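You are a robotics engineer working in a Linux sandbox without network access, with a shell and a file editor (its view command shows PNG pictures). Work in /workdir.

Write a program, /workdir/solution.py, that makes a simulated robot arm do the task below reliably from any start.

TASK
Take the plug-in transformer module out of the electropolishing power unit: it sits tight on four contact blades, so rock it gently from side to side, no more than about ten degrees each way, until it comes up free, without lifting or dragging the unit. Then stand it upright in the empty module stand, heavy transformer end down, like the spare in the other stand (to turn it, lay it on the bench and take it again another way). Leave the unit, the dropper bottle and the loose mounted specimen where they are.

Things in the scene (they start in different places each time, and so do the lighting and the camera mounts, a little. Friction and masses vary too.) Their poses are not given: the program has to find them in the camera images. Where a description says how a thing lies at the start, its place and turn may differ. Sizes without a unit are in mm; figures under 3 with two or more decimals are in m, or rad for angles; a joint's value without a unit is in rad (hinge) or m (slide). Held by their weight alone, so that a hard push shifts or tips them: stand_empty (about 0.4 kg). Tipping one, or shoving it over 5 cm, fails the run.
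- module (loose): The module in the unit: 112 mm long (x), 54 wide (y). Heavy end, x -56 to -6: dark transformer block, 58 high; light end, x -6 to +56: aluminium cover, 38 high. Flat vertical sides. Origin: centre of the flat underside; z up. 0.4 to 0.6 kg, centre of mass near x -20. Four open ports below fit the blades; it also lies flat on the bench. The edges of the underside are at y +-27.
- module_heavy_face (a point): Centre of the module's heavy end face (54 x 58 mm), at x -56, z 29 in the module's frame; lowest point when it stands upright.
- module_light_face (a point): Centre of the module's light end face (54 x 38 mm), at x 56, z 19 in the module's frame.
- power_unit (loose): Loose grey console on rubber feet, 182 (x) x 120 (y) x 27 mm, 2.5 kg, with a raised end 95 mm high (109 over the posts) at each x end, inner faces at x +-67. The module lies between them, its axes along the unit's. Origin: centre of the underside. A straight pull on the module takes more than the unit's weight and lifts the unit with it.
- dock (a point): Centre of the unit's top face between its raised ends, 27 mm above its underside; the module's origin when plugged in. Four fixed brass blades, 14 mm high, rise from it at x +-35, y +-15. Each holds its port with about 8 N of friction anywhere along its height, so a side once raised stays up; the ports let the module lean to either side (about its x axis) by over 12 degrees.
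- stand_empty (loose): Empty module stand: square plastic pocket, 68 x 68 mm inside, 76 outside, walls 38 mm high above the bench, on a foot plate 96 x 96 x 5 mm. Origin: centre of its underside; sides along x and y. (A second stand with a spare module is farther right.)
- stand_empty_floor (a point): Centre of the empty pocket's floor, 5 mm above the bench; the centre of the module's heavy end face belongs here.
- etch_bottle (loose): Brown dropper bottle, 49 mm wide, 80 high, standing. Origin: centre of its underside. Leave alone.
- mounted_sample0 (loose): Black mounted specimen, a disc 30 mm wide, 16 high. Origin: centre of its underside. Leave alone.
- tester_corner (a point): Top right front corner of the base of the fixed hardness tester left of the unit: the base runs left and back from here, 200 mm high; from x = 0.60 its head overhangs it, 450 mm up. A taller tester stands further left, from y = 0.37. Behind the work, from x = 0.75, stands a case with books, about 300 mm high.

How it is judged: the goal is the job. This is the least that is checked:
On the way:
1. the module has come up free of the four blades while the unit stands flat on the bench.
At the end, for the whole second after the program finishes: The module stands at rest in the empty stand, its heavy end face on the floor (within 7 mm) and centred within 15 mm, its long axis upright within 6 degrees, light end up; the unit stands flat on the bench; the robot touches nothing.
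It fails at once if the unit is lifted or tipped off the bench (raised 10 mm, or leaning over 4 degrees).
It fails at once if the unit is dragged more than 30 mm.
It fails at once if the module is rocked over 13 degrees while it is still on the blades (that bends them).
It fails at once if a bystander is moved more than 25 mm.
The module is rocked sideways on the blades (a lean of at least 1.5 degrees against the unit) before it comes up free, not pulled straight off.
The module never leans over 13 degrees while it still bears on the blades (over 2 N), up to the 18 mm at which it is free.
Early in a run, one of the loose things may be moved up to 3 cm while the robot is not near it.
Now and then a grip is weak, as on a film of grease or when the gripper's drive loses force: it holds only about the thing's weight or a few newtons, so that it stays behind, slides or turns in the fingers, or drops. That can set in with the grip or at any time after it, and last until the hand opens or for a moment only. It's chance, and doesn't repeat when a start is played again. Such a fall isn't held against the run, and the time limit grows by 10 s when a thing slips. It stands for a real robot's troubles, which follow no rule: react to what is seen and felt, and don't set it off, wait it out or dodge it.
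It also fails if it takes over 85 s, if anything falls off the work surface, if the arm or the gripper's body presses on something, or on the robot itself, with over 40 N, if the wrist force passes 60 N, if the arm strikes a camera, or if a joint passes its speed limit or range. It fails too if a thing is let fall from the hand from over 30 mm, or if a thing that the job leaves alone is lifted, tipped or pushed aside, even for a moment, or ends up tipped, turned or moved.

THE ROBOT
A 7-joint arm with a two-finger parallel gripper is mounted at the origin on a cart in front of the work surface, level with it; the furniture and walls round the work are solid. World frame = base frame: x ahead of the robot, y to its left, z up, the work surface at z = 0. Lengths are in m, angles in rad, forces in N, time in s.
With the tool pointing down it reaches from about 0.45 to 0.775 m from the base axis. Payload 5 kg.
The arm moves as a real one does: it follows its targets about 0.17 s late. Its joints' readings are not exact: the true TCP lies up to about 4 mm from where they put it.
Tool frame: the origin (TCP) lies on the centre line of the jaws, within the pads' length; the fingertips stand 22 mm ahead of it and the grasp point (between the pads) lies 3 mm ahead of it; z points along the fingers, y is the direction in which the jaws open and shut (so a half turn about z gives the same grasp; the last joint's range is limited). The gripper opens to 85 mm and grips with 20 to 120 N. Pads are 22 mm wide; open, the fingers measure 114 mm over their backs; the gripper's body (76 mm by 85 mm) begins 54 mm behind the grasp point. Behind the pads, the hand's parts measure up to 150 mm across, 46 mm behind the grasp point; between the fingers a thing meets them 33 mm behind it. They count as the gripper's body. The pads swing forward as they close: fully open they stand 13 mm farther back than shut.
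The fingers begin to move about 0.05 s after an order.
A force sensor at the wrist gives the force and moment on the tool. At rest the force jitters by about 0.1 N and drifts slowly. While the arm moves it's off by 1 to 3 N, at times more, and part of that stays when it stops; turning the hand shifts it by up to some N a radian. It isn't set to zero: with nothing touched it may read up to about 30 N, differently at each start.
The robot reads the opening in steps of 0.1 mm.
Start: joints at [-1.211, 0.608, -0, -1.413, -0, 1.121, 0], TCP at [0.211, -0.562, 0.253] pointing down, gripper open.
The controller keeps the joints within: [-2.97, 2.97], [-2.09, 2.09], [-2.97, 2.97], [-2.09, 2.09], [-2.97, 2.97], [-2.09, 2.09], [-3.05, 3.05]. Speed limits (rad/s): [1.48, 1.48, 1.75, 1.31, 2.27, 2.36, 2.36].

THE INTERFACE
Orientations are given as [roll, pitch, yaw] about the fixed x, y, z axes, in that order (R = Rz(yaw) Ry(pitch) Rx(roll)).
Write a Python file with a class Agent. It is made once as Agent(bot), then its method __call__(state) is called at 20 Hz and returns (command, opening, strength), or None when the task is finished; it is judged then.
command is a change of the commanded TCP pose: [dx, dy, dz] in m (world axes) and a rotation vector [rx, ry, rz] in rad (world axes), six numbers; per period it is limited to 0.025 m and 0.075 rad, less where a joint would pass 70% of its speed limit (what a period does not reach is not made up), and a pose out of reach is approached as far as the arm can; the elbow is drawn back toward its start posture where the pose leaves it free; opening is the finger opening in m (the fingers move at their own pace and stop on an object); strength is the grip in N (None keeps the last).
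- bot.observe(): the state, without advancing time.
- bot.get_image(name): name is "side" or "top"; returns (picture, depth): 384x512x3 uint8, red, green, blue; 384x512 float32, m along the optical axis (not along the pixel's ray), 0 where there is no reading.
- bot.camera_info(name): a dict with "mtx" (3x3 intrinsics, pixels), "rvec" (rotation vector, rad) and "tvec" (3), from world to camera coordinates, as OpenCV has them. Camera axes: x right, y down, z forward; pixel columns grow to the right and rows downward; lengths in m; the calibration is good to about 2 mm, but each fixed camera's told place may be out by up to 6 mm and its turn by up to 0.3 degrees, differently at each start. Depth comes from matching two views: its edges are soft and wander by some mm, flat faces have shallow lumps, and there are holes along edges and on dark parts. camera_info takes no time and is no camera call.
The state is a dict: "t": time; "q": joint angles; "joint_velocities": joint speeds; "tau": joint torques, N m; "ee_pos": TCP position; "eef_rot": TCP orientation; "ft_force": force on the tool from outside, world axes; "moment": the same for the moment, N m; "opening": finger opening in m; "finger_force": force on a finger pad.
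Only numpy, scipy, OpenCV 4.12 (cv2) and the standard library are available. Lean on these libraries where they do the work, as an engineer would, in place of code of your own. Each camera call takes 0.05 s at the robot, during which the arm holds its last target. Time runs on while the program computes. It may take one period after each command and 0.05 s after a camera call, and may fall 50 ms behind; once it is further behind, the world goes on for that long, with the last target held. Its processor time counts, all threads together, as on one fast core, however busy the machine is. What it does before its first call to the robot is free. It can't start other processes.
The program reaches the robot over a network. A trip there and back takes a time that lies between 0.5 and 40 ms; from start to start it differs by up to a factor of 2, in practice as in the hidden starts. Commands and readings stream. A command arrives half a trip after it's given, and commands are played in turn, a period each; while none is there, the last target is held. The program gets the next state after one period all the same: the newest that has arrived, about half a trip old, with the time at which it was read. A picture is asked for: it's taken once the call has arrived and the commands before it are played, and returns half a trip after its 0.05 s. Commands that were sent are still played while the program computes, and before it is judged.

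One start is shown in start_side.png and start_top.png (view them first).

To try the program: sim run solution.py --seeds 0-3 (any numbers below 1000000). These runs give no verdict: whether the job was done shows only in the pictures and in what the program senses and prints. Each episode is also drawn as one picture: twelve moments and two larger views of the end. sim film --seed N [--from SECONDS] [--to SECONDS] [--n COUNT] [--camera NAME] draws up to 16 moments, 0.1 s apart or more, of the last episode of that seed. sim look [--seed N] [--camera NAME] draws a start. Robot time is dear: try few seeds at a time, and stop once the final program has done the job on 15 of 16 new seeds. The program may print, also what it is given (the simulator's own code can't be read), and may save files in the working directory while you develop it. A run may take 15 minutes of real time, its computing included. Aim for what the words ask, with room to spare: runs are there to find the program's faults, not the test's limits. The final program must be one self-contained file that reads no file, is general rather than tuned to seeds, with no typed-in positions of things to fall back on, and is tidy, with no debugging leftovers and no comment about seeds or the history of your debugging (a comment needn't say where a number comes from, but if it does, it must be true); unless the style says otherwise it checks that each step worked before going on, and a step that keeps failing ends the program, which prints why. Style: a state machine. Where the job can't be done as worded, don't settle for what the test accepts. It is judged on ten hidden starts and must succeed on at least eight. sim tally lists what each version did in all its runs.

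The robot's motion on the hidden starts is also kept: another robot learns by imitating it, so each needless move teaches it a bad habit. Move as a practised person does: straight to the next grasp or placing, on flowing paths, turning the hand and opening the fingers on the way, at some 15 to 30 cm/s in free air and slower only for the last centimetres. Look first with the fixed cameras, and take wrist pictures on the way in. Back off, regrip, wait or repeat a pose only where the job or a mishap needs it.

View /workdir/start_side.png

View /workdir/start_top.png

```bash
cd /workdir; ls -la; sim --help; sim run --help; sim look --help; sim film --help; python3 -V; nproc; pip list 2>/dev/null
```

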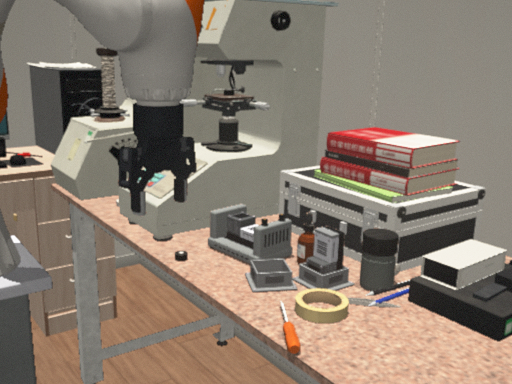

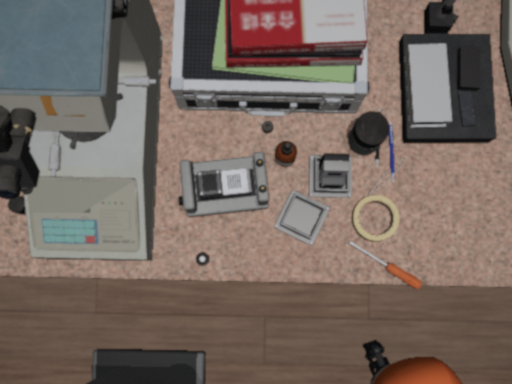

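```text
total 568
drwxr-xr-x  3 agent agent   4096 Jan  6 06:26 .
drwxr-xr-x 23 root  root    4096 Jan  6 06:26 ..
drwxr-xr-x  2 agent agent   4096 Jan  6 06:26 pics
-rw-r--r--  1 agent agent 336414 Jan  1  1970 start_side.png
-rw-r--r--  1 agent agent 229001 Jan  1  1970 start_top.png
usage: sim [-h] {run,look,film,tally} ...

positional arguments:
  {run,look,film,tally}

options:
  -h, --help            show this help message and exit
usage: sim run [-h] [--seeds SEEDS] [--film] program

positional arguments:
  program

options:
  -h, --help     show this help message and exit
  --seeds SEEDS
  --film
usage: sim look [-h] [--seed SEED] [--camera CAMERA]

options:
  -h, --help       show this help message and exit
  --seed SEED
  --camera CAMERA
usage: sim film [-h] [--seed SEED] [--from START] [--to STOP] [--n N]
                [--camera CAMERA]

options:
  -h, --help       show this help message and exit
  --seed SEED
  --from START
  --to STOP
  --n N
  --camera CAMERA
Python 3.13.15
4
```

```bash
cd /workdir; mkdir -p dev data; cat > dev/cap.py <<'E'
import numpy as np, pickle, time, os
class Agent:
    def __init__(s, bot):
        s.bot=bot
    def __call__(s, st):
        d={'st':st}
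        for n in ('top','side'):
            d[n]=[s.bot.get_image(n) for _ in range(2)]; d[n+'_i']=s.bot.camera_info(n)
        print(st, d['top_i'], d['side_i'])
        k=len(os.listdir('/workdir/data'))
        pickle.dump(d,open('/workdir/data/c%d_%d.pkl'%(k,int(abs(st['ft_force'][0])*1e4)),'wb'))
        return None
E
sim run dev/cap.py --seeds 0-5; ls data pics; sim tally; python3 -c "import matplotlib; print('mpl')"; python3 -c "import scipy,cv2;print(scipy.__version__)"
```

```text
seed 0: ran (1.62 s)
  peaks (forces smoothed over 0.04 s; joint_speed as a share of its limit): {'wrist_N': 0.03, 'joint_speed': 0.0}
  printed:
    {'t': 0.0, 'q': array([-1.21100445e+00,  6.07797606e-01,  8.45436699e-06, -1.41319786e+00,
           -1.16574602e-07,  1.12058699e+00,  8.53529012e-06]), 'joint_velocities': array([-0.00225044, -0.00072998, -0.00169111, -0.00020416,  0.0010425 ,
            0.00301111,  0.00034534]), 'tau': array([-3.61788335e-02, -5.81520466e+01, -4.37216270e-01,  2.39523974e+01,
           -6.54404558e-01, -9.03506118e-03,  4.09019570e-02]), 'ee_pos': array([ 0.21124941, -0.5615735 ,  0.2533233 ]), 'eef_rot': array([-3.14158793e+00, -1.01949835e-05, -1.21100599e+00]), 'ft_force': array([  3.2444656 ,   6.27816466, -10.51862392]), 'moment': array([ 0.20449888, -0.01193686,  0.05350442]), 'finger_force': 0.0, 'opening': 0.085428} {'mtx': array([[650.28113946,   0.        , 258.08729322],
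           [  0.        , 650.28113946, 190.1763238 ],
           [  0.        ,   0.        ,   1.        ]]), 'rvec': array([ 2.15032955, -2.1443591 ,  0.1572951 ]), 'tvec': array([-0.30754085,  0.5859539 ,  1.36680037])} {'mtx': array([[571.12248858,   0.        , 255.14595008],
           [  0.        , 571.12248858, 199.14528066],
           [  0.        ,   0.        ,   1.        ]]), 'rvec': array([ 1.76678088, -0.60395173,  0.42575616]), 'tvec': array([-0.6427097 ,  0.16402417,  1.29181993])}
seed 1: ran (1.61 s)
  peaks (forces smoothed over 0.04 s; joint_speed as a share of its limit): {'wrist_N': 0.03, 'joint_speed': 0.0}
  printed:
    {'t': 0.0, 'q': array([-1.21099904e+00,  6.07802564e-01,  9.09687124e-07, -1.41320324e+00,
            1.41167463e-06,  1.12060130e+00, -2.15790501e-06]), 'joint_velocities': array([-1.93640962e-03,  6.75463850e-05,  2.40603970e-03,  1.65363257e-03,
            1.31206307e-03,  1.38104367e-03,  9.60580164e-04]), 'tau': array([-3.02002799e-02, -5.81075605e+01, -4.15830172e-01,  2.40053532e+01,
           -6.14776890e-01,  8.05072415e-03,  4.02054241e-02]), 'ee_pos': array([ 0.21124646, -0.5615672 ,  0.25331839]), 'eef_rot': array([-3.14159086e+00,  1.44576592e-05, -1.21099675e+00]), 'ft_force': array([ 0.9466096 , -5.95499699, -2.71155566]), 'moment': array([ 0.01966817, -0.01170626,  0.01149103]), 'finger_force': 0.0, 'opening': 0.085428} {'mtx': array([[650.28113946,   0.        , 258.08729322],
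           [  0.        , 650.28113946, 190.1763238 ],
           [  0.        ,   0.        ,   1.        ]]), 'rvec': array([ 2.1416013 , -2.18252266,  0.13563457]), 'tvec': array([-0.31303836,  0.55817371,  1.374801  ])} {'mtx': array([[571.12248858,   0.        , 255.14595008],
           [  0.        , 571.12248858, 199.14528066],
           [  0.        ,   0.        ,   1.        ]]), 'rvec': array([ 1.80457881, -0.59889158,  0.42414164]), 'tvec': array([-0.65047769,  0.1377774 ,  1.29234871])}
seed 2: ran (1.59 s)
  peaks (forces smoothed over 0.04 s; joint_speed as a share of its limit): {'wrist_N': 0.03, 'joint_speed': 0.0}
  printed:
    {'t': 0.0, 'q': array([-1.21099176e+00,  6.07802749e-01,  4.38915908e-06, -1.41319836e+00,
           -4.47423980e-06,  1.12060564e+00,  1.44751434e-06]), 'joint_velocities': array([ 0.00123573,  0.00092437,  0.00137436, -0.00176975,  0.00104696,
            0.00028529,  0.00029676]), 'tau': array([-3.69813800e-02, -5.81483937e+01, -4.82318190e-01,  2.39519122e+01,
           -6.42217111e-01, -6.01585179e-03, -7.21681107e-03]), 'ee_pos': array([ 0.21125132, -0.56156642,  0.25332004]), 'eef_rot': array([ 3.14159113e+00,  1.41025348e-05, -1.21098765e+00]), 'ft_force': array([-0.24220211, -2.29402185, -9.01877221]), 'moment': array([ 0.05561919, -0.12932637,  0.0297202 ]), 'finger_force': 0.0, 'opening': 0.085428} {'mtx': array([[650.28113946,   0.        , 258.08729322],
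           [  0.        , 650.28113946, 190.1763238 ],
           [  0.        ,   0.        ,   1.        ]]), 'rvec': array([ 2.11429129, -2.17799958,  0.14563025]), 'tvec': array([-0.30067971,  0.58026315,  1.39661215])} {'mtx': array([[571.12248858,   0.        , 255.14595008],
           [  0.        , 571.12248858, 199.14528066],
           [  0.        ,   0.        ,   1.        ]]), 'rvec': array([ 1.7696904 , -0.58471182,  0.41715072]), 'tvec': array([-0.64099142,  0.18302693,  1.29410787])}
seed 3: ran (1.57 s)
  peaks (forces smoothed over 0.04 s; joint_speed as a share of its limit): {'wrist_N': 0.03, 'joint_speed': 0.0}
  printed:
    {'t': 0.0, 'q': array([-1.21099700e+00,  6.07801776e-01, -1.01428387e-06, -1.41319898e+00,
            8.69291639e-06,  1.12059845e+00,  3.15343090e-06]), 'joint_velocities': array([ 1.14773586e-04,  1.34820175e-03, -3.36384969e-04, -1.26974438e-03,
            6.54576126e-06, -1.55567181e-03,  1.67078058e-05]), 'tau': array([ 8.18362355e-03, -5.81293966e+01, -4.59092479e-01,  2.39112851e+01,
           -6.43373669e-01,  1.98050064e-02,  4.94898668e-02]), 'ee_pos': array([ 0.21124929, -0.56156913,  0.2533204 ]), 'eef_rot': array([-3.14158541e+00,  6.55314324e-06, -1.21100477e+00]), 'ft_force': array([ 2.95415889, -0.02595676,  0.24838292]), 'moment': array([-0.0053622 , -0.04210156,  0.01792607]), 'finger_force': 0.0, 'opening': 0.085428} {'mtx': array([[650.28113946,   0.        , 258.08729322],
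           [  0.        , 650.28113946, 190.1763238 ],
           [  0.        ,   0.        ,   1.        ]]), 'rvec': array([ 2.14037881, -2.16771812,  0.13338286]), 'tvec': array([-0.31117323,  0.57101027,  1.3970382 ])} {'mtx': array([[571.12248858,   0.        , 255.14595008],
           [  0.        , 571.12248858, 199.14528066],
           [  0.        ,   0.        ,   1.        ]]), 'rvec': array([ 1.80302763, -0.55808092,  0.45727402]), 'tvec': array([-0.64736025,  0.12042395,  1.30276396])}
seed 4: ran (1.64 s)
  peaks (forces smoothed over 0.04 s; joint_speed as a share of its limit): {'wrist_N': 0.03, 'joint_speed': 0.0}
  printed:
    {'t': 0.0, 'q': array([-1.21099776e+00,  6.07802792e-01,  2.86147665e-06, -1.41319464e+00,
            2.54019139e-06,  1.12059809e+00, -8.58650373e-06]), 'joint_velocities': array([-7.23849653e-04, -7.94232458e-04, -8.98483663e-04,  3.02310677e-04,
            8.30173709e-04, -6.79201015e-04,  1.11398245e-05]), 'tau': array([-2.10167647e-02, -5.81843965e+01, -4.75349150e-01,  2.39600704e+01,
           -6.63610955e-01,  5.25492149e-02, -1.79935671e-02]), 'ee_pos': array([ 0.21125012, -0.5615709 ,  0.25332135]), 'eef_rot': array([-3.14158873e+00,  2.86238997e-06, -1.21098793e+00]), 'ft_force': array([-7.33627014, -0.60078393, -2.22647309]), 'moment': array([-0.02029444,  0.19337426,  0.06394288]), 'finger_force': 0.0, 'opening': 0.085428} {'mtx': array([[650.28113946,   0.        , 258.08729322],
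           [  0.        , 650.28113946, 190.1763238 ],
           [  0.        ,   0.        ,   1.        ]]), 'rvec': array([ 2.1133712 , -2.18294741,  0.16460828]), 'tvec': array([-0.30927268,  0.60030682,  1.35524444])} {'mtx': array([[571.12248858,   0.        , 255.14595008],
           [  0.        , 571.12248858, 199.14528066],
           [  0.        ,   0.        ,   1.        ]]), 'rvec': array([ 1.79025965, -0.57698119,  0.46114988]), 'tvec': array([-0.66290805,  0.14924882,  1.28518328])}
seed 5: ran (1.64 s)
  peaks (forces smoothed over 0.04 s; joint_speed as a share of its limit): {'wrist_N': 0.03, 'joint_speed': 0.0}
  printed:
    {'t': 0.0, 'q': array([-1.21099660e+00,  6.07797055e-01,  1.45476831e-06, -1.41320723e+00,
            3.56790075e-06,  1.12059129e+00, -1.02250621e-05]), 'joint_velocities': array([-0.00115626, -0.0017442 ,  0.00074044, -0.00023764,  0.00095313,
           -0.00295751, -0.00123395]), 'tau': array([-2.46171708e-03, -5.81952014e+01, -4.34576919e-01,  2.38908084e+01,
           -6.71638580e-01, -1.70639066e-02,  5.90560684e-02]), 'ee_pos': array([ 0.21124917, -0.56156786,  0.25332026]), 'eef_rot': array([-3.14158861e+00,  2.91627466e-06, -1.21098673e+00]), 'ft_force': array([ 1.45424599, -7.39077951, -1.43876095]), 'moment': array([-0.50431593, -0.0542355 , -0.21214793]), 'finger_force': 0.0, 'opening': 0.085428} {'mtx': array([[650.28113946,   0.        , 258.08729322],
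           [  0.        , 650.28113946, 190.1763238 ],
           [  0.        ,   0.        ,   1.        ]]), 'rvec': array([ 2.12246111, -2.16455194,  0.16605894]), 'tvec': array([-0.31038935,  0.58328296,  1.38695226])} {'mtx': array([[571.12248858,   0.        , 255.14595008],
           [  0.        , 571.12248858, 199.14528066],
           [  0.        ,   0.        ,   1.        ]]), 'rvec': array([ 1.78094563, -0.5709051 ,  0.40081605]), 'tvec': array([-0.62530545,  0.16111579,  1.30565037])}
6 run
data:
c0_29541.pkl
c1_9466.pkl
c2_32444.pkl
c3_2422.pkl
c4_14542.pkl
c5_73362.pkl

pics:
version 1, dev/cap.py: 6 runs, on seeds 0-5; peak wrist force 0 N, highest fall 0 mm, largest shift of a thing to be left alone 0 mm
The program as it stands hasn't run.
1.16.1
Traceback (most recent call last):
  File "<string>", line 1, in <module>
    import matplotlib; print('mpl')
    ^^^^^^^^^^^^^^^^^
ModuleNotFoundError: No module named 'matplotlib'
```

```bash
cd /workdir; cat > dev/v.py <<'E'
import pickle,glob,numpy as np,cv2
fs=sorted(glob.glob('data/c*.pkl'))
def cloud(dep,i):
    K=i['mtx'];R=cv2.Rodrigues(i['rvec'])[0];t=i['tvec']
    v,u=np.indices(dep.shape)
    P=np.stack([(u-K[0,2])/K[0,0]*dep,(v-K[1,2])/K[1,1]*dep,dep],-1)
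    return (P-t)@R
if __name__=='__main__':
  rows=[];rows2=[]
  for f in fs:
    d=pickle.load(open(f,'rb'))
    im,dep=d['top'][0];P=cloud(dep,d['top_i'])
    for n in('top','side'):
        i=d[n+'_i'];print(n,-cv2.Rodrigues(i['rvec'])[0].T@i['tvec'])
    h=cv2.applyColorMap(np.clip((P[...,2]+.01)/.13*255,0,255).astype('u1'),cv2.COLORMAP_TURBO);h[dep==0]=0
    c=lambda a:cv2.resize(a[100:300,140:420],None,fx=2.5,fy=2.5,interpolation=cv2.INTER_NEAREST)
    rows.append(np.hstack([c(im[...,::-1]),c(h)]))
    im,dep=d['side'][0];P=cloud(dep,d['side_i'])
    h=cv2.applyColorMap(np.clip((P[...,2]+.01)/.13*255,0,255).astype('u1'),cv2.COLORMAP_TURBO);h[dep==0]=0
    c=lambda a:cv2.resize(a[170:340,150:400],None,fx=3,fy=3,interpolation=cv2.INTER_NEAREST)
    rows2.append(np.hstack([c(im[...,::-1]),c(h)]))
  cv2.imwrite('pics/a.png',np.vstack(rows[:3]));cv2.imwrite('pics/b.png',np.vstack(rows[3:]));cv2.imwrite('pics/c.png',np.vstack(rows2[:3]))
E
python3 dev/v.py
```

View /workdir/pics/a.png

View /workdir/pics/b.png

View /workdir/pics/c.png

```text
top [ 0.38531716 -0.32219957  1.45681686]
side [-0.19402772 -1.35428678  0.5089516 ]
top [ 0.38379493 -0.31424889  1.43303098]
side [-0.1760594  -1.3467774   0.51716802]
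top [ 0.3840187  -0.30355829  1.43751473]
side [-0.19364171 -1.351769    0.49396545]
top [ 0.37006685 -0.32177345  1.46189995]
side [-0.17098033 -1.35183005  0.51225509]
top [ 0.36040413 -0.31585763  1.45963692]
side [-0.16510357 -1.35697139  0.50304824]
top [ 0.385985   -0.31604216  1.42962872]
side [-0.18704227 -1.345507    0.51773011]
```

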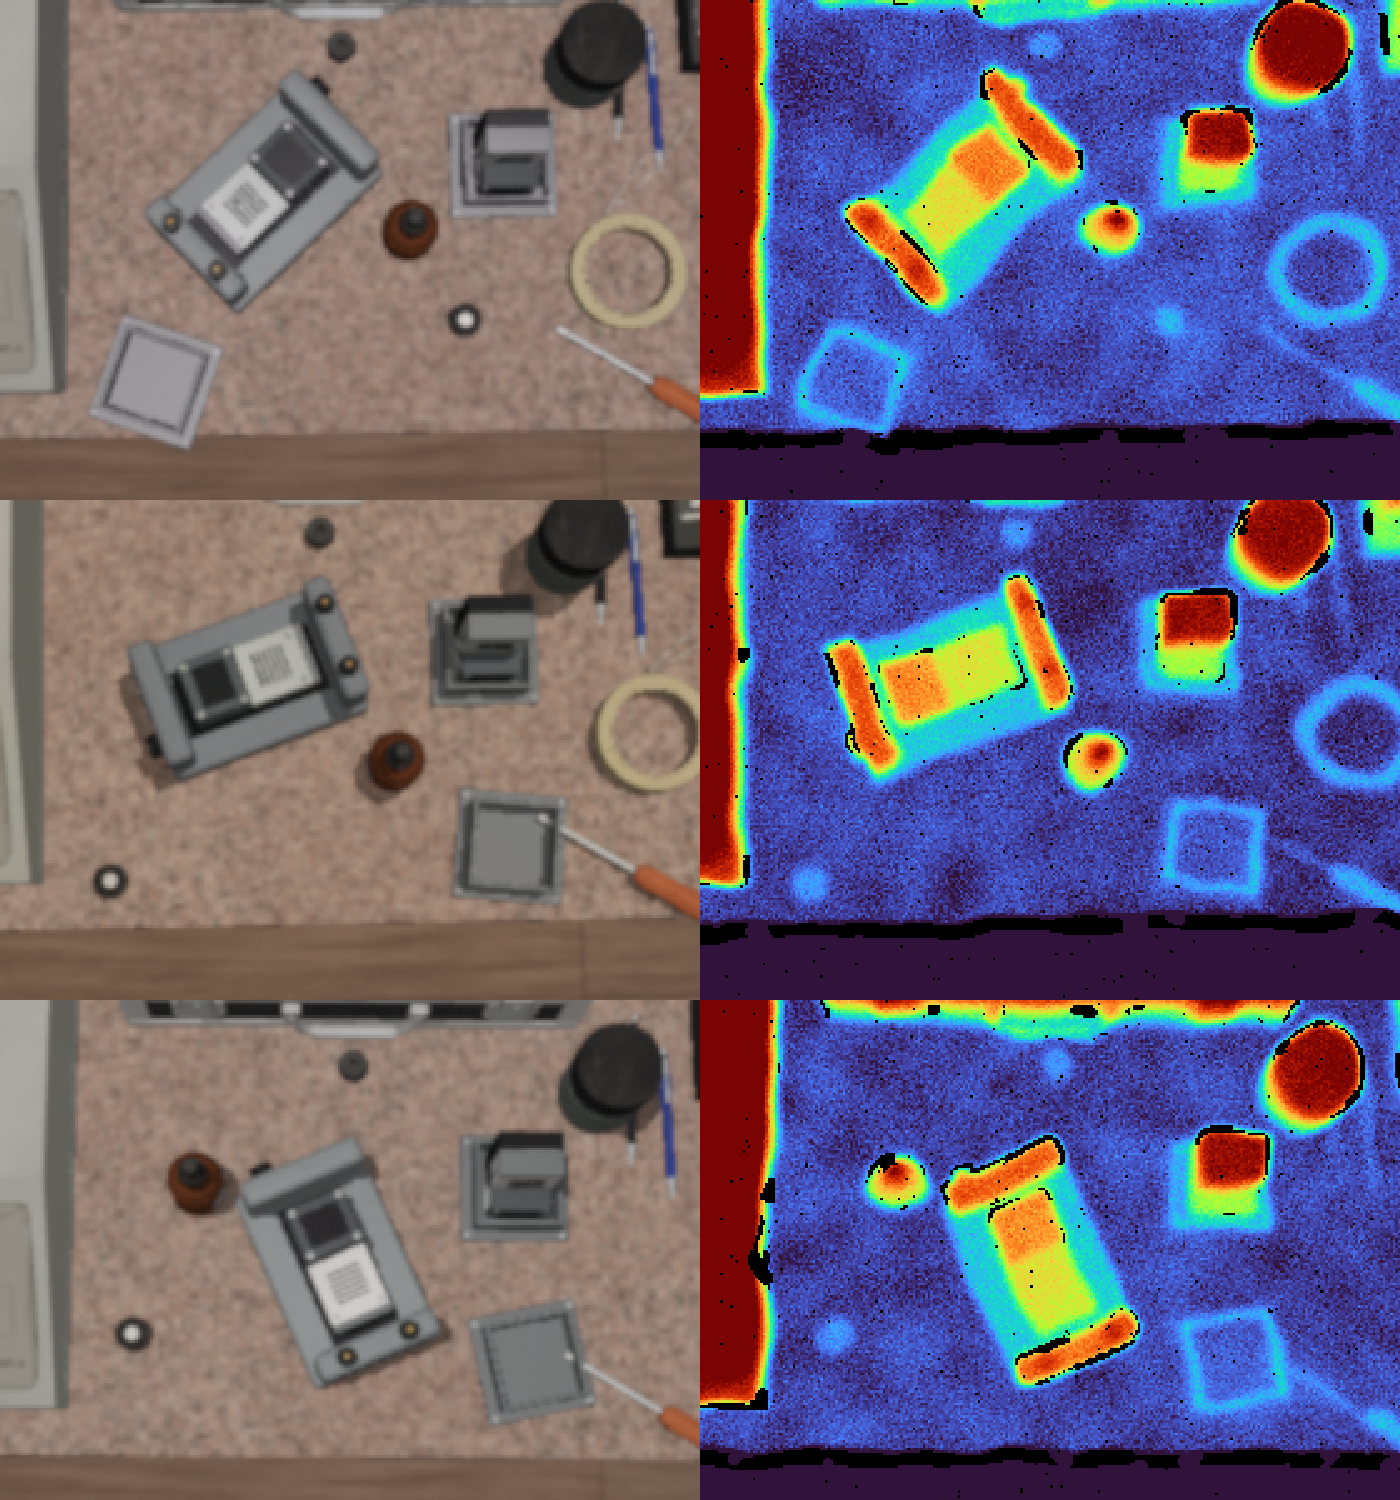

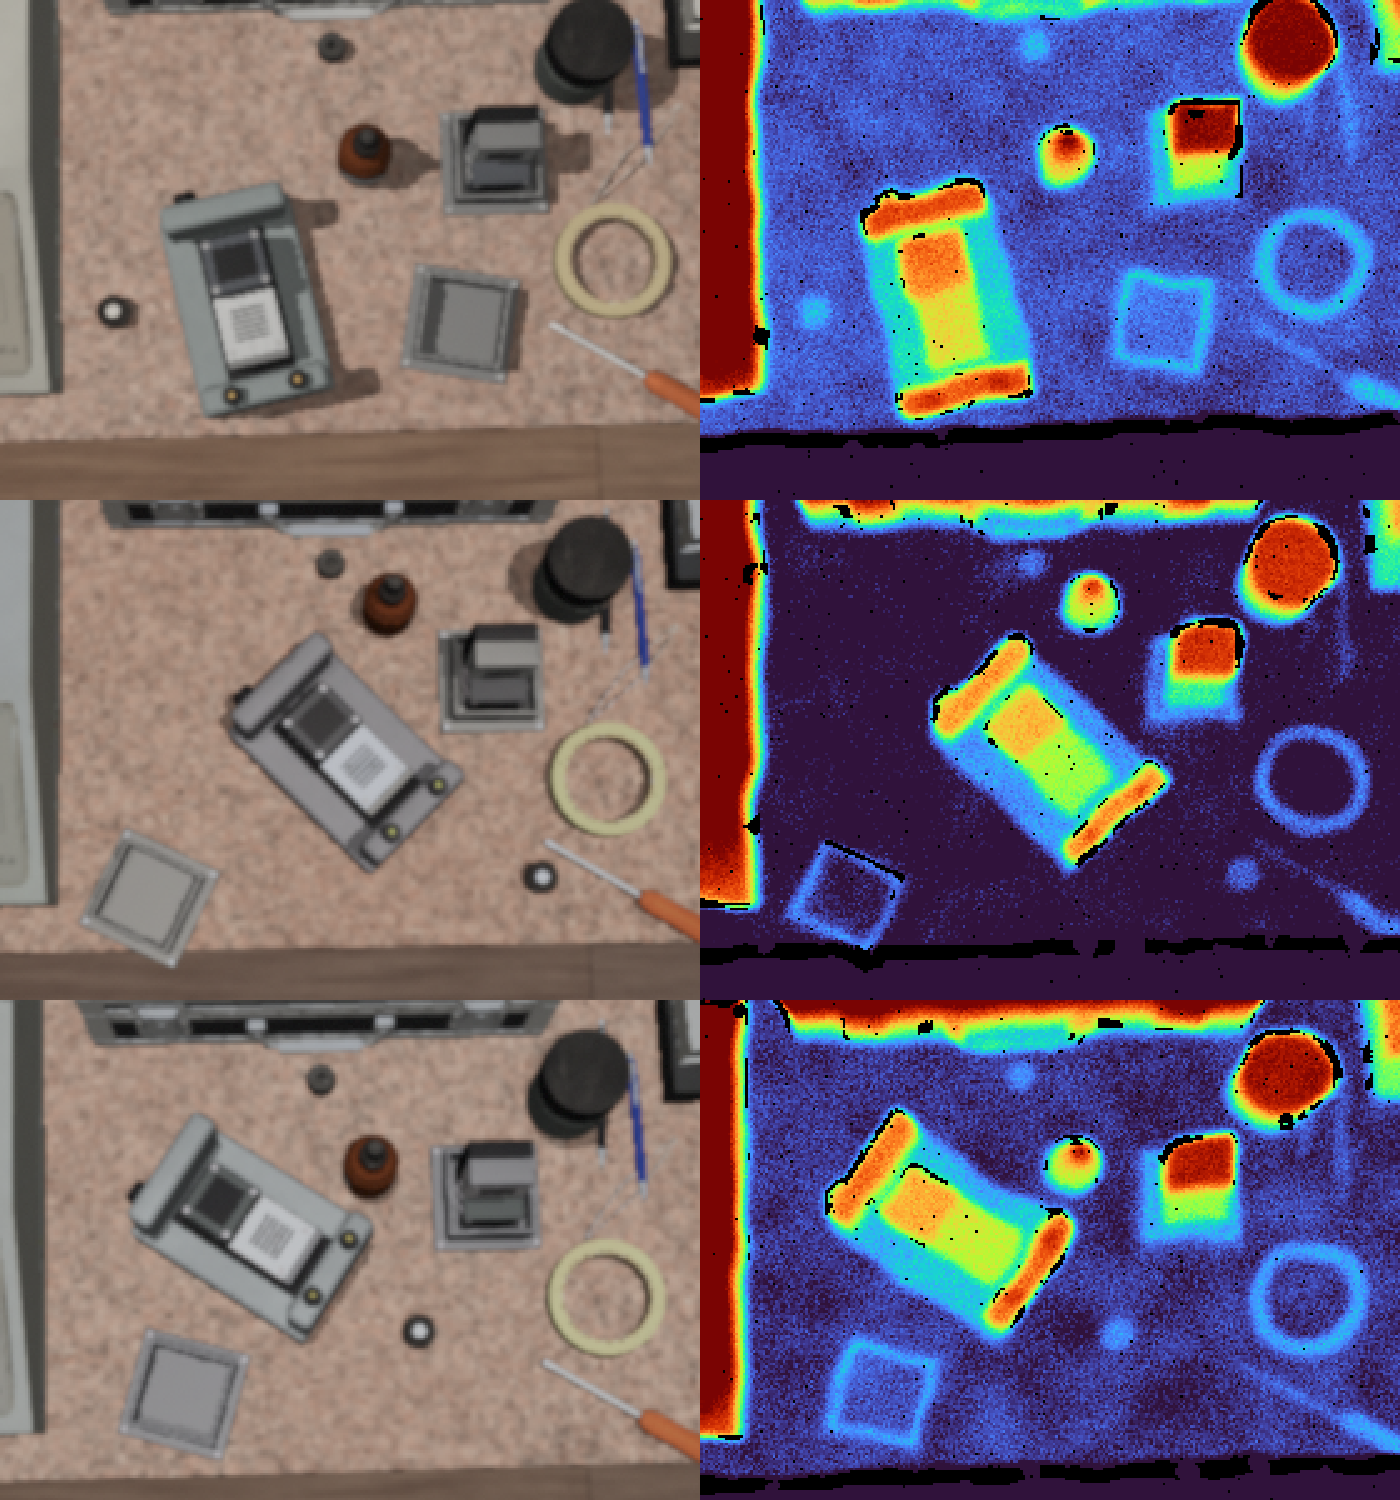

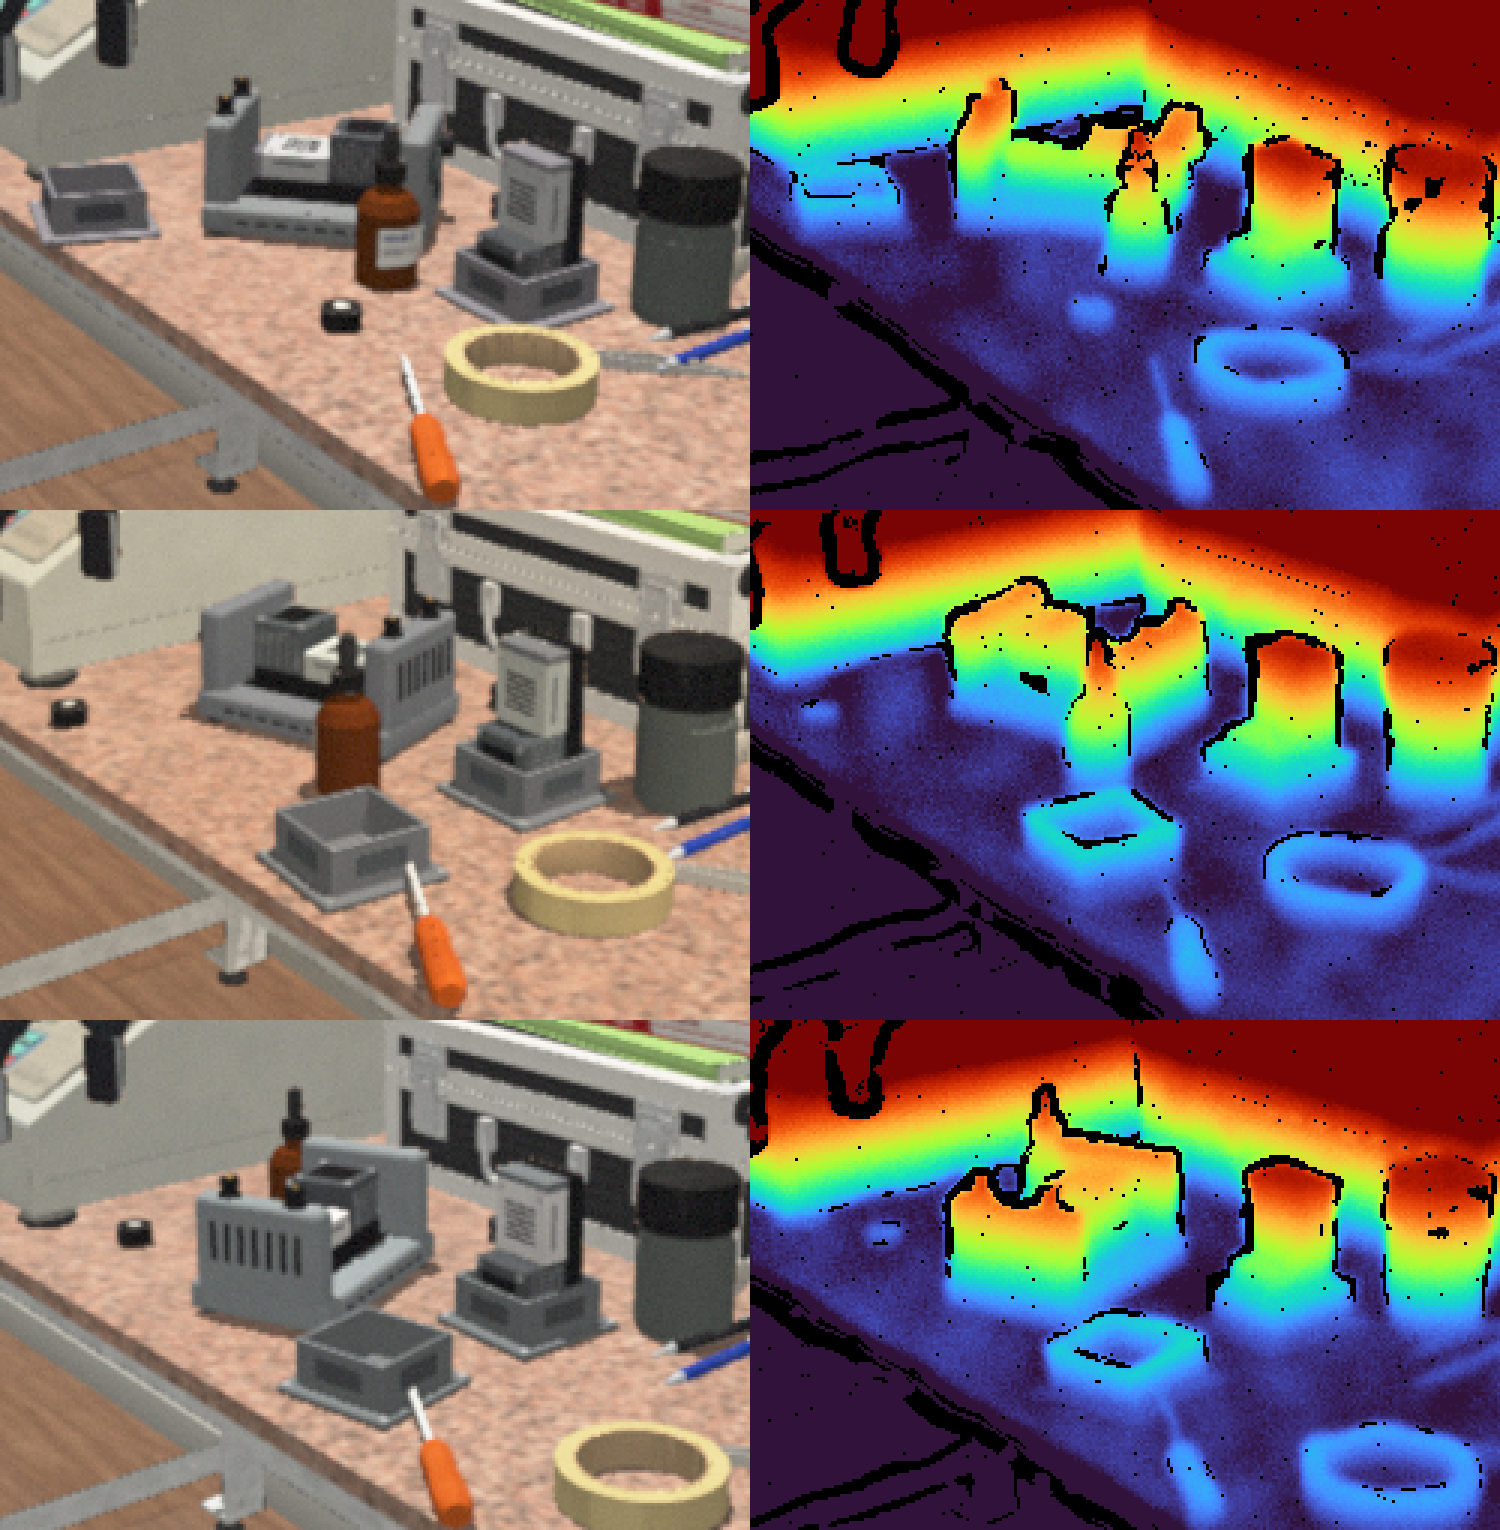

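```bash
cd /workdir; sim look --seed 1; sim look --seed 1 --camera foo; cat > dev/v2.py <<'E'
import sys;sys.path.insert(0,'dev')
from v import *
out=[]
for f in fs:
    d=pickle.load(open(f,'rb'))
    for n in('top','side'):
        im,dep=d[n][0];i=d[n+'_i'];P=cloud(dep,i)
        m=(dep>0)&(abs(P[...,2])<.03)&(P[...,0]>.42)&(P[...,0]<.75)&(P[...,1]>-.7)&(P[...,1]<-.1)
        Q=P[m];A=np.c_[np.ones(len(Q)),Q[:,0]-.55,Q[:,1]+.3];w=np.ones(len(Q),bool)
        for k in range(6):
            c=np.linalg.lstsq(A[w],Q[w,2],rcond=None)[0];r=Q[:,2]-A@c;w=abs(r)<2*r[w].std()+.001
        dd=(d[n][1][1]-dep)[m&(d[n][1][1]>0)]
        print(f,n,c.round(4),r[w].std().round(4),'rep',dd.mean(),dd.std(), np.abs(d[n][1][0].astype(float)-im).mean())
d=pickle.load(open(fs[1],'rb'));im,dep=d['top'][0];i=d['top_i']
big=cv2.resize(im[...,::-1],None,fx=3,fy=3,interpolation=cv2.INTER_CUBIC)
for x in np.arange(.3,1.0,.1):
  for y in np.arange(-.8,.2,.1):
    p=cv2.projectPoints(np.array([[x,y,0.]]),i['rvec'],i['tvec'],i['mtx'],None)[0].ravel()*3+1
    p=tuple(p.astype(int));cv2.circle(big,p,3,(0,255,0),-1);cv2.putText(big,'%.1f,%.1f'%(x,y),p,0,.45,(0,255,255),1)
cv2.imwrite('pics/a.png',big)
cv2.imwrite('pics/b.png',cv2.resize(d['side'][0][0][...,::-1],None,fx=3,fy=3,interpolation=cv2.INTER_CUBIC))
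E
python3 dev/v2.py; ls pics
```

View /workdir/pics/a.png

View /workdir/pics/b.png

```text
picture: /workdir/pics/look_1.png
data/c0_29541.pkl top [ 0.0009 -0.0057 -0.003 ] 0.0036 rep -0.00022301752 0.005177892 0.5500233968098959
data/c0_29541.pkl side [-0.      0.0191  0.005 ] 0.0064 rep 0.000116315554 0.0063820337 2.3900146484375
data/c1_9466.pkl top [-0.0008 -0.004   0.0039] 0.0035 rep -3.211777e-05 0.005114953 0.5450456407335069
data/c1_9466.pkl side [-0.0038  0.0048 -0.0101] 0.0057 rep -0.0002557825 0.006300102 2.317079332139757
data/c2_32444.pkl top [-0.0006 -0.0032 -0.0014] 0.0036 rep -0.0002926518 0.005084303 0.5371415879991319
data/c2_32444.pkl side [-0.003  -0.0073 -0.0027] 0.0047 rep -0.00050066784 0.0054096626 2.3380872938368054
data/c3_2422.pkl top [ 0.002  -0.0032  0.0014] 0.0036 rep -5.39961e-05 0.0053450684 0.5394321017795138
data/c3_2422.pkl side [0.0057 0.0123 0.0062] 0.0049 rep 0.0004376435 0.005521737 2.236696031358507
data/c4_14542.pkl top [-0.0127 -0.0019 -0.0017] 0.0037 rep -0.00022887504 0.005417454 0.5596194797092013
data/c4_14542.pkl side [ 0.003   0.0058 -0.0022] 0.0027 rep 0.00015816205 0.0053797835 2.307647705078125
data/c5_73362.pkl top [-0.0036 -0.0027  0.0005] 0.0036 rep -6.0891256e-05 0.005256153 0.5400865342881944
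data/c5_73362.pkl side [-0.0024  0.0115  0.0025] 0.0037 rep -0.00021470373 0.005990234 2.3287353515625
a.png
b.png
c.png
look_1.png
refused: cameras: side, top
```

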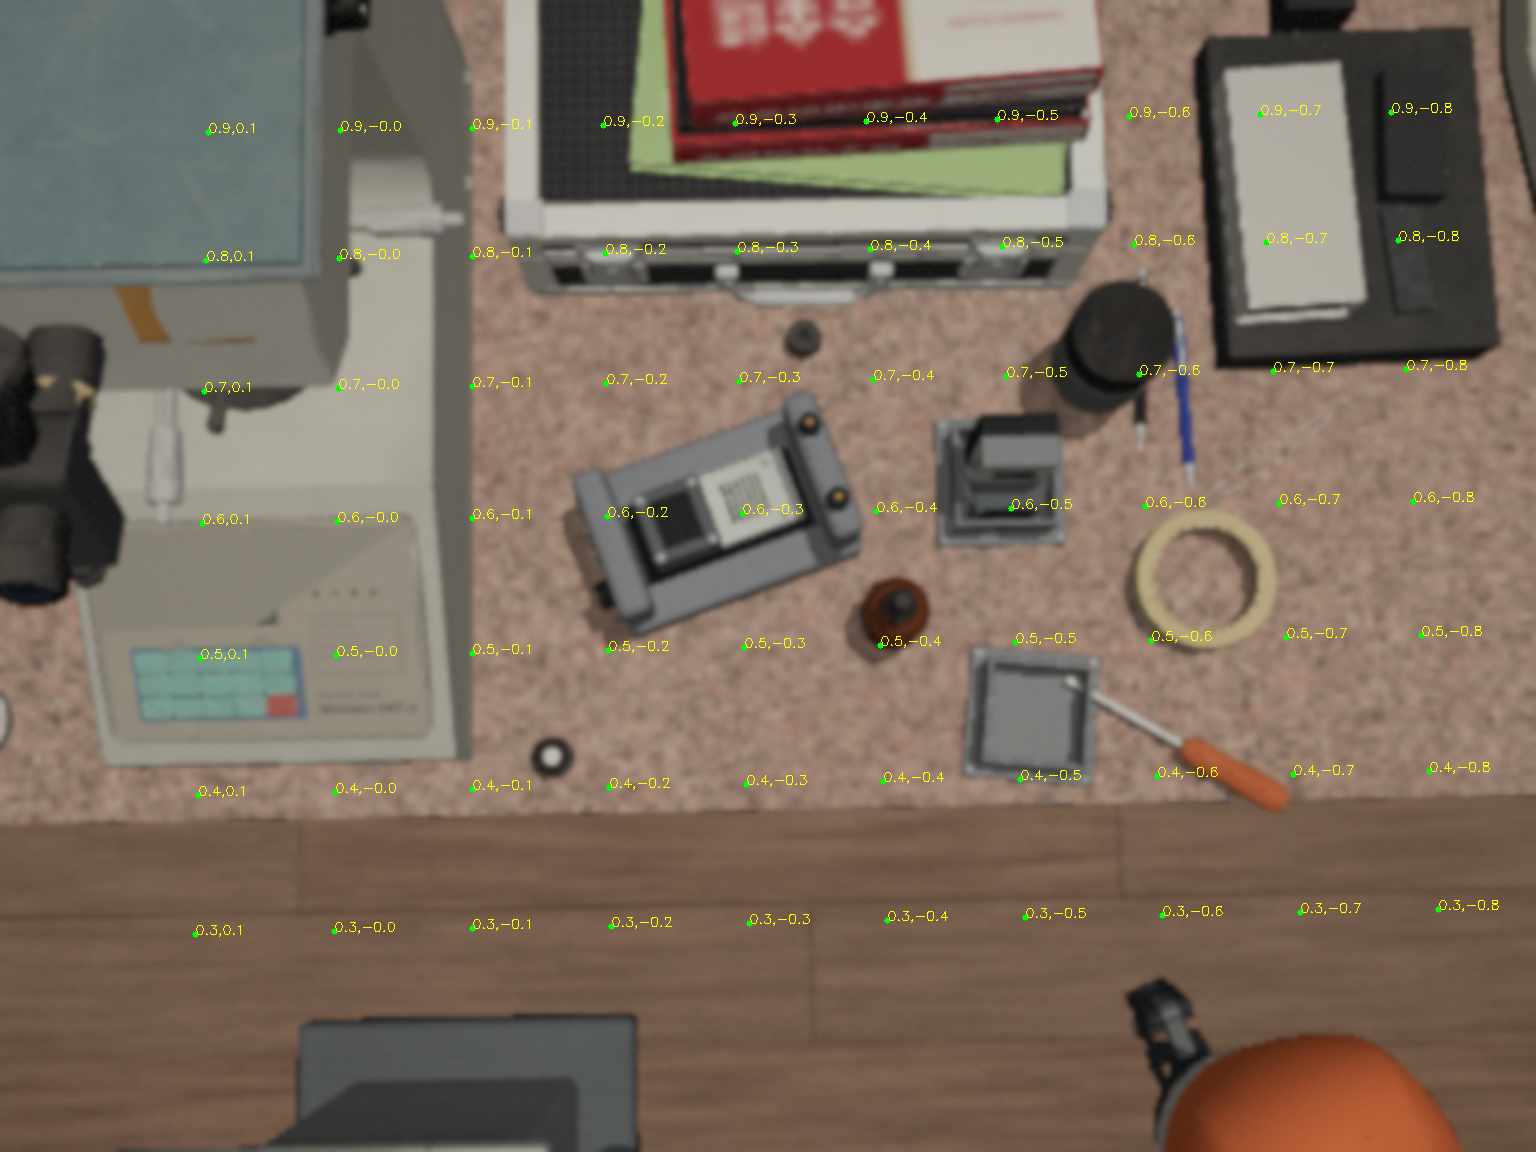

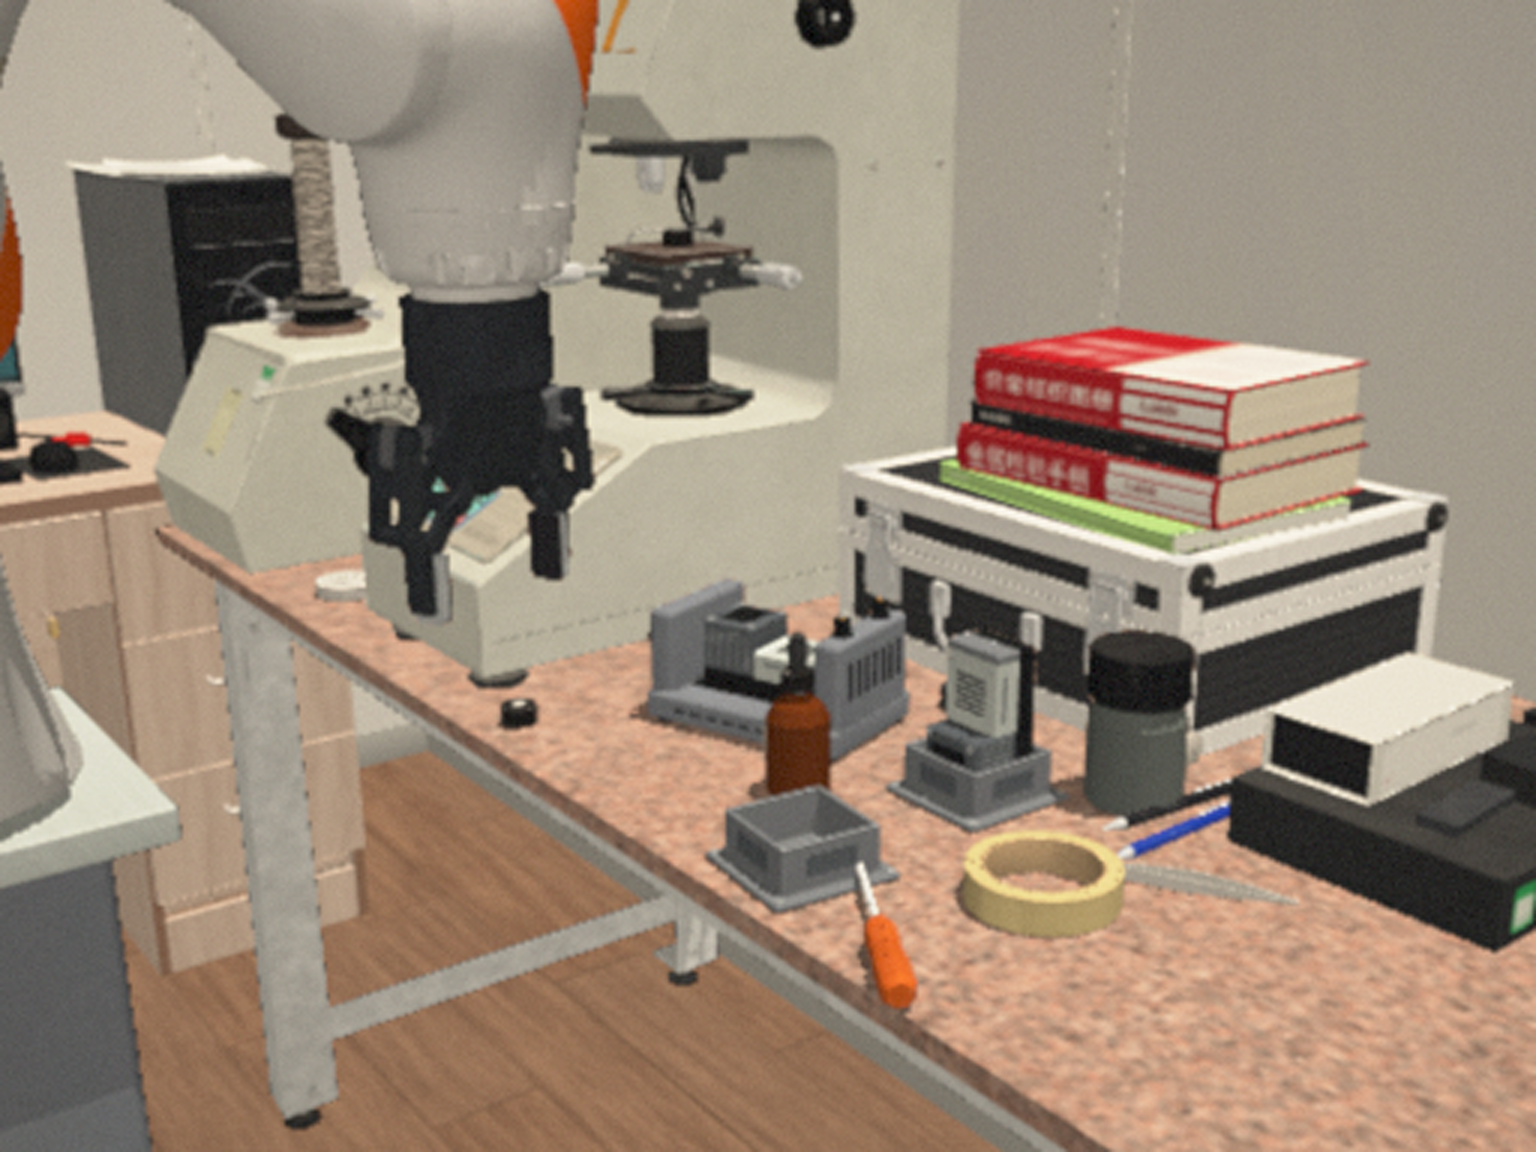

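```bash
cd /workdir; cat > dev/p1.py <<'E'
import sys,time;sys.path.insert(0,'dev')
from v import *
from scipy.spatial.transform import Rotation as Rot
X0,Y0,RES=.30,-.85,.004; NX,NY=150,230
def level(dep,i):
    P=cloud(dep,i);C=-cv2.Rodrigues(i['rvec'])[0].T@i['tvec']
    m=(dep>0)&(abs(P[...,2])<.03)&(P[...,0]>.40)&(P[...,0]<.75)&(P[...,1]>-.8)&(P[...,1]<-.1)
    z=np.median(P[m][:,2]);s=C[2]/(C[2]-z)
    return dep*s
def hmap(dep,i):
    P=cloud(dep,i)[dep>0];ix=((P[:,0]-X0)/RES+.5).astype(int);iy=((P[:,1]-Y0)/RES+.5).astype(int)
    m=(ix>=0)&(ix<NX)&(iy>=0)&(iy<NY);k=ix[m]*NY+iy[m]
    n=np.bincount(k,minlength=NX*NY);s=np.bincount(k,P[m,2],NX*NY)
    return (s/np.maximum(n,1)).reshape(NX,NY).astype('f4'),(n>0).reshape(NX,NY)
UNIT=[(-91,91,-60,60,0,27),(-91,-67,-60,60,27,95),(67,91,-60,60,27,95),(-56,-6,-27,27,27,85),(-6,56,-27,27,27,65)]
STAND=[(-48,48,-48,48,0,5),(-38,-34,-38,38,0,38),(34,38,-38,38,0,38),(-38,38,-38,-34,0,38),(-38,38,34,38,0,38)]
def templ(B,a,r):
    g=np.arange(-r,r+.1,1.);x,y=np.meshgrid(g,g,indexing='ij');u=np.cos(a)*x+np.sin(a)*y;v=-np.sin(a)*x+np.cos(a)*y
    h=np.zeros_like(x)
    for b in B:h=np.maximum(h,((u>=b[0])&(u<b[1])&(v>=b[2])&(v<b[3]))*b[5]/1e3)
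    return cv2.GaussianBlur(h,(0,0),3.5)[::4,::4].astype('f4')
def match(H,B,r,angs):
    best=(-9,)
    for a in angs:
        T=templ(B,a,r);S=cv2.matchTemplate(H,T,cv2.TM_CCOEFF_NORMED);_,s,_,l=cv2.minMaxLoc(S)
        if s>best[0]:best=(s,X0+l[1]*RES+r/1e3,Y0+l[0]*RES+r/1e3,a)
    return best
def rect(im,i,x,y,a,z,w=120,h=80,k=3):
    u,v=np.meshgrid(np.arange(-w*k,w*k)/k/1e3,-np.arange(-h*k,h*k)/k/1e3)
    P=np.stack([x+np.cos(a)*u-np.sin(a)*v,y+np.sin(a)*u+np.cos(a)*v,u*0+z],-1)
    c=(P@cv2.Rodrigues(i['rvec'])[0].T+i['tvec'])@i['mtx'].T
    return cv2.remap(im,(c[...,0]/c[...,2]).astype('f4'),(c[...,1]/c[...,2]).astype('f4'),cv2.INTER_CUBIC)
if __name__=='__main__':
  o=[]
  for f in fs:
    d=pickle.load(open(f,'rb'));im,dep=d['top'][0];i=d['top_i'];dep=level(dep,i);H,ok=hmap(dep,i);H=np.clip(H,0,.15)
    u=match(H,UNIT,100,np.radians(np.arange(0,360,3)));s=match(H,STAND,52,np.radians(np.arange(0,90,3)));print(np.round(u,3),np.round(s,3))
    a=rect(im,i,*u[1:],.065)[...,::-1].copy();b=rect(im,i,*s[1:],.005,80)[...,::-1].copy()
    cv2.rectangle(a,(360-168,240-81),(360+168,240+81),(0,255,0));cv2.rectangle(b,(240-144,240-144),(240+144,240+144),(0,255,0))
    o.append(np.hstack([a,b]))
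  cv2.imwrite('pics/a.png',cv2.resize(np.hstack([np.vstack(o[:3]),np.vstack(o[3:])]),None,fx=.8,fy=.8))
E
python3 dev/p1.py
```

View /workdir/pics/a.png

```text
[ 0.942  0.596 -0.29   2.304] [ 1.     0.82  -0.006  0.367]
[ 0.949  0.596 -0.286  5.027] [1.    0.8   0.002 0.367]
[ 0.929  0.552 -0.346  3.56 ] [1.    0.844 0.002 0.367]
[ 0.945  0.504 -0.27   3.351] [1.    0.828 0.014 0.419]
[ 0.931  0.552 -0.366  3.927] [1.    0.824 0.002 0.367]
[ 0.923  0.592 -0.29   4.084] [ 1.     0.844 -0.01   0.733]
```

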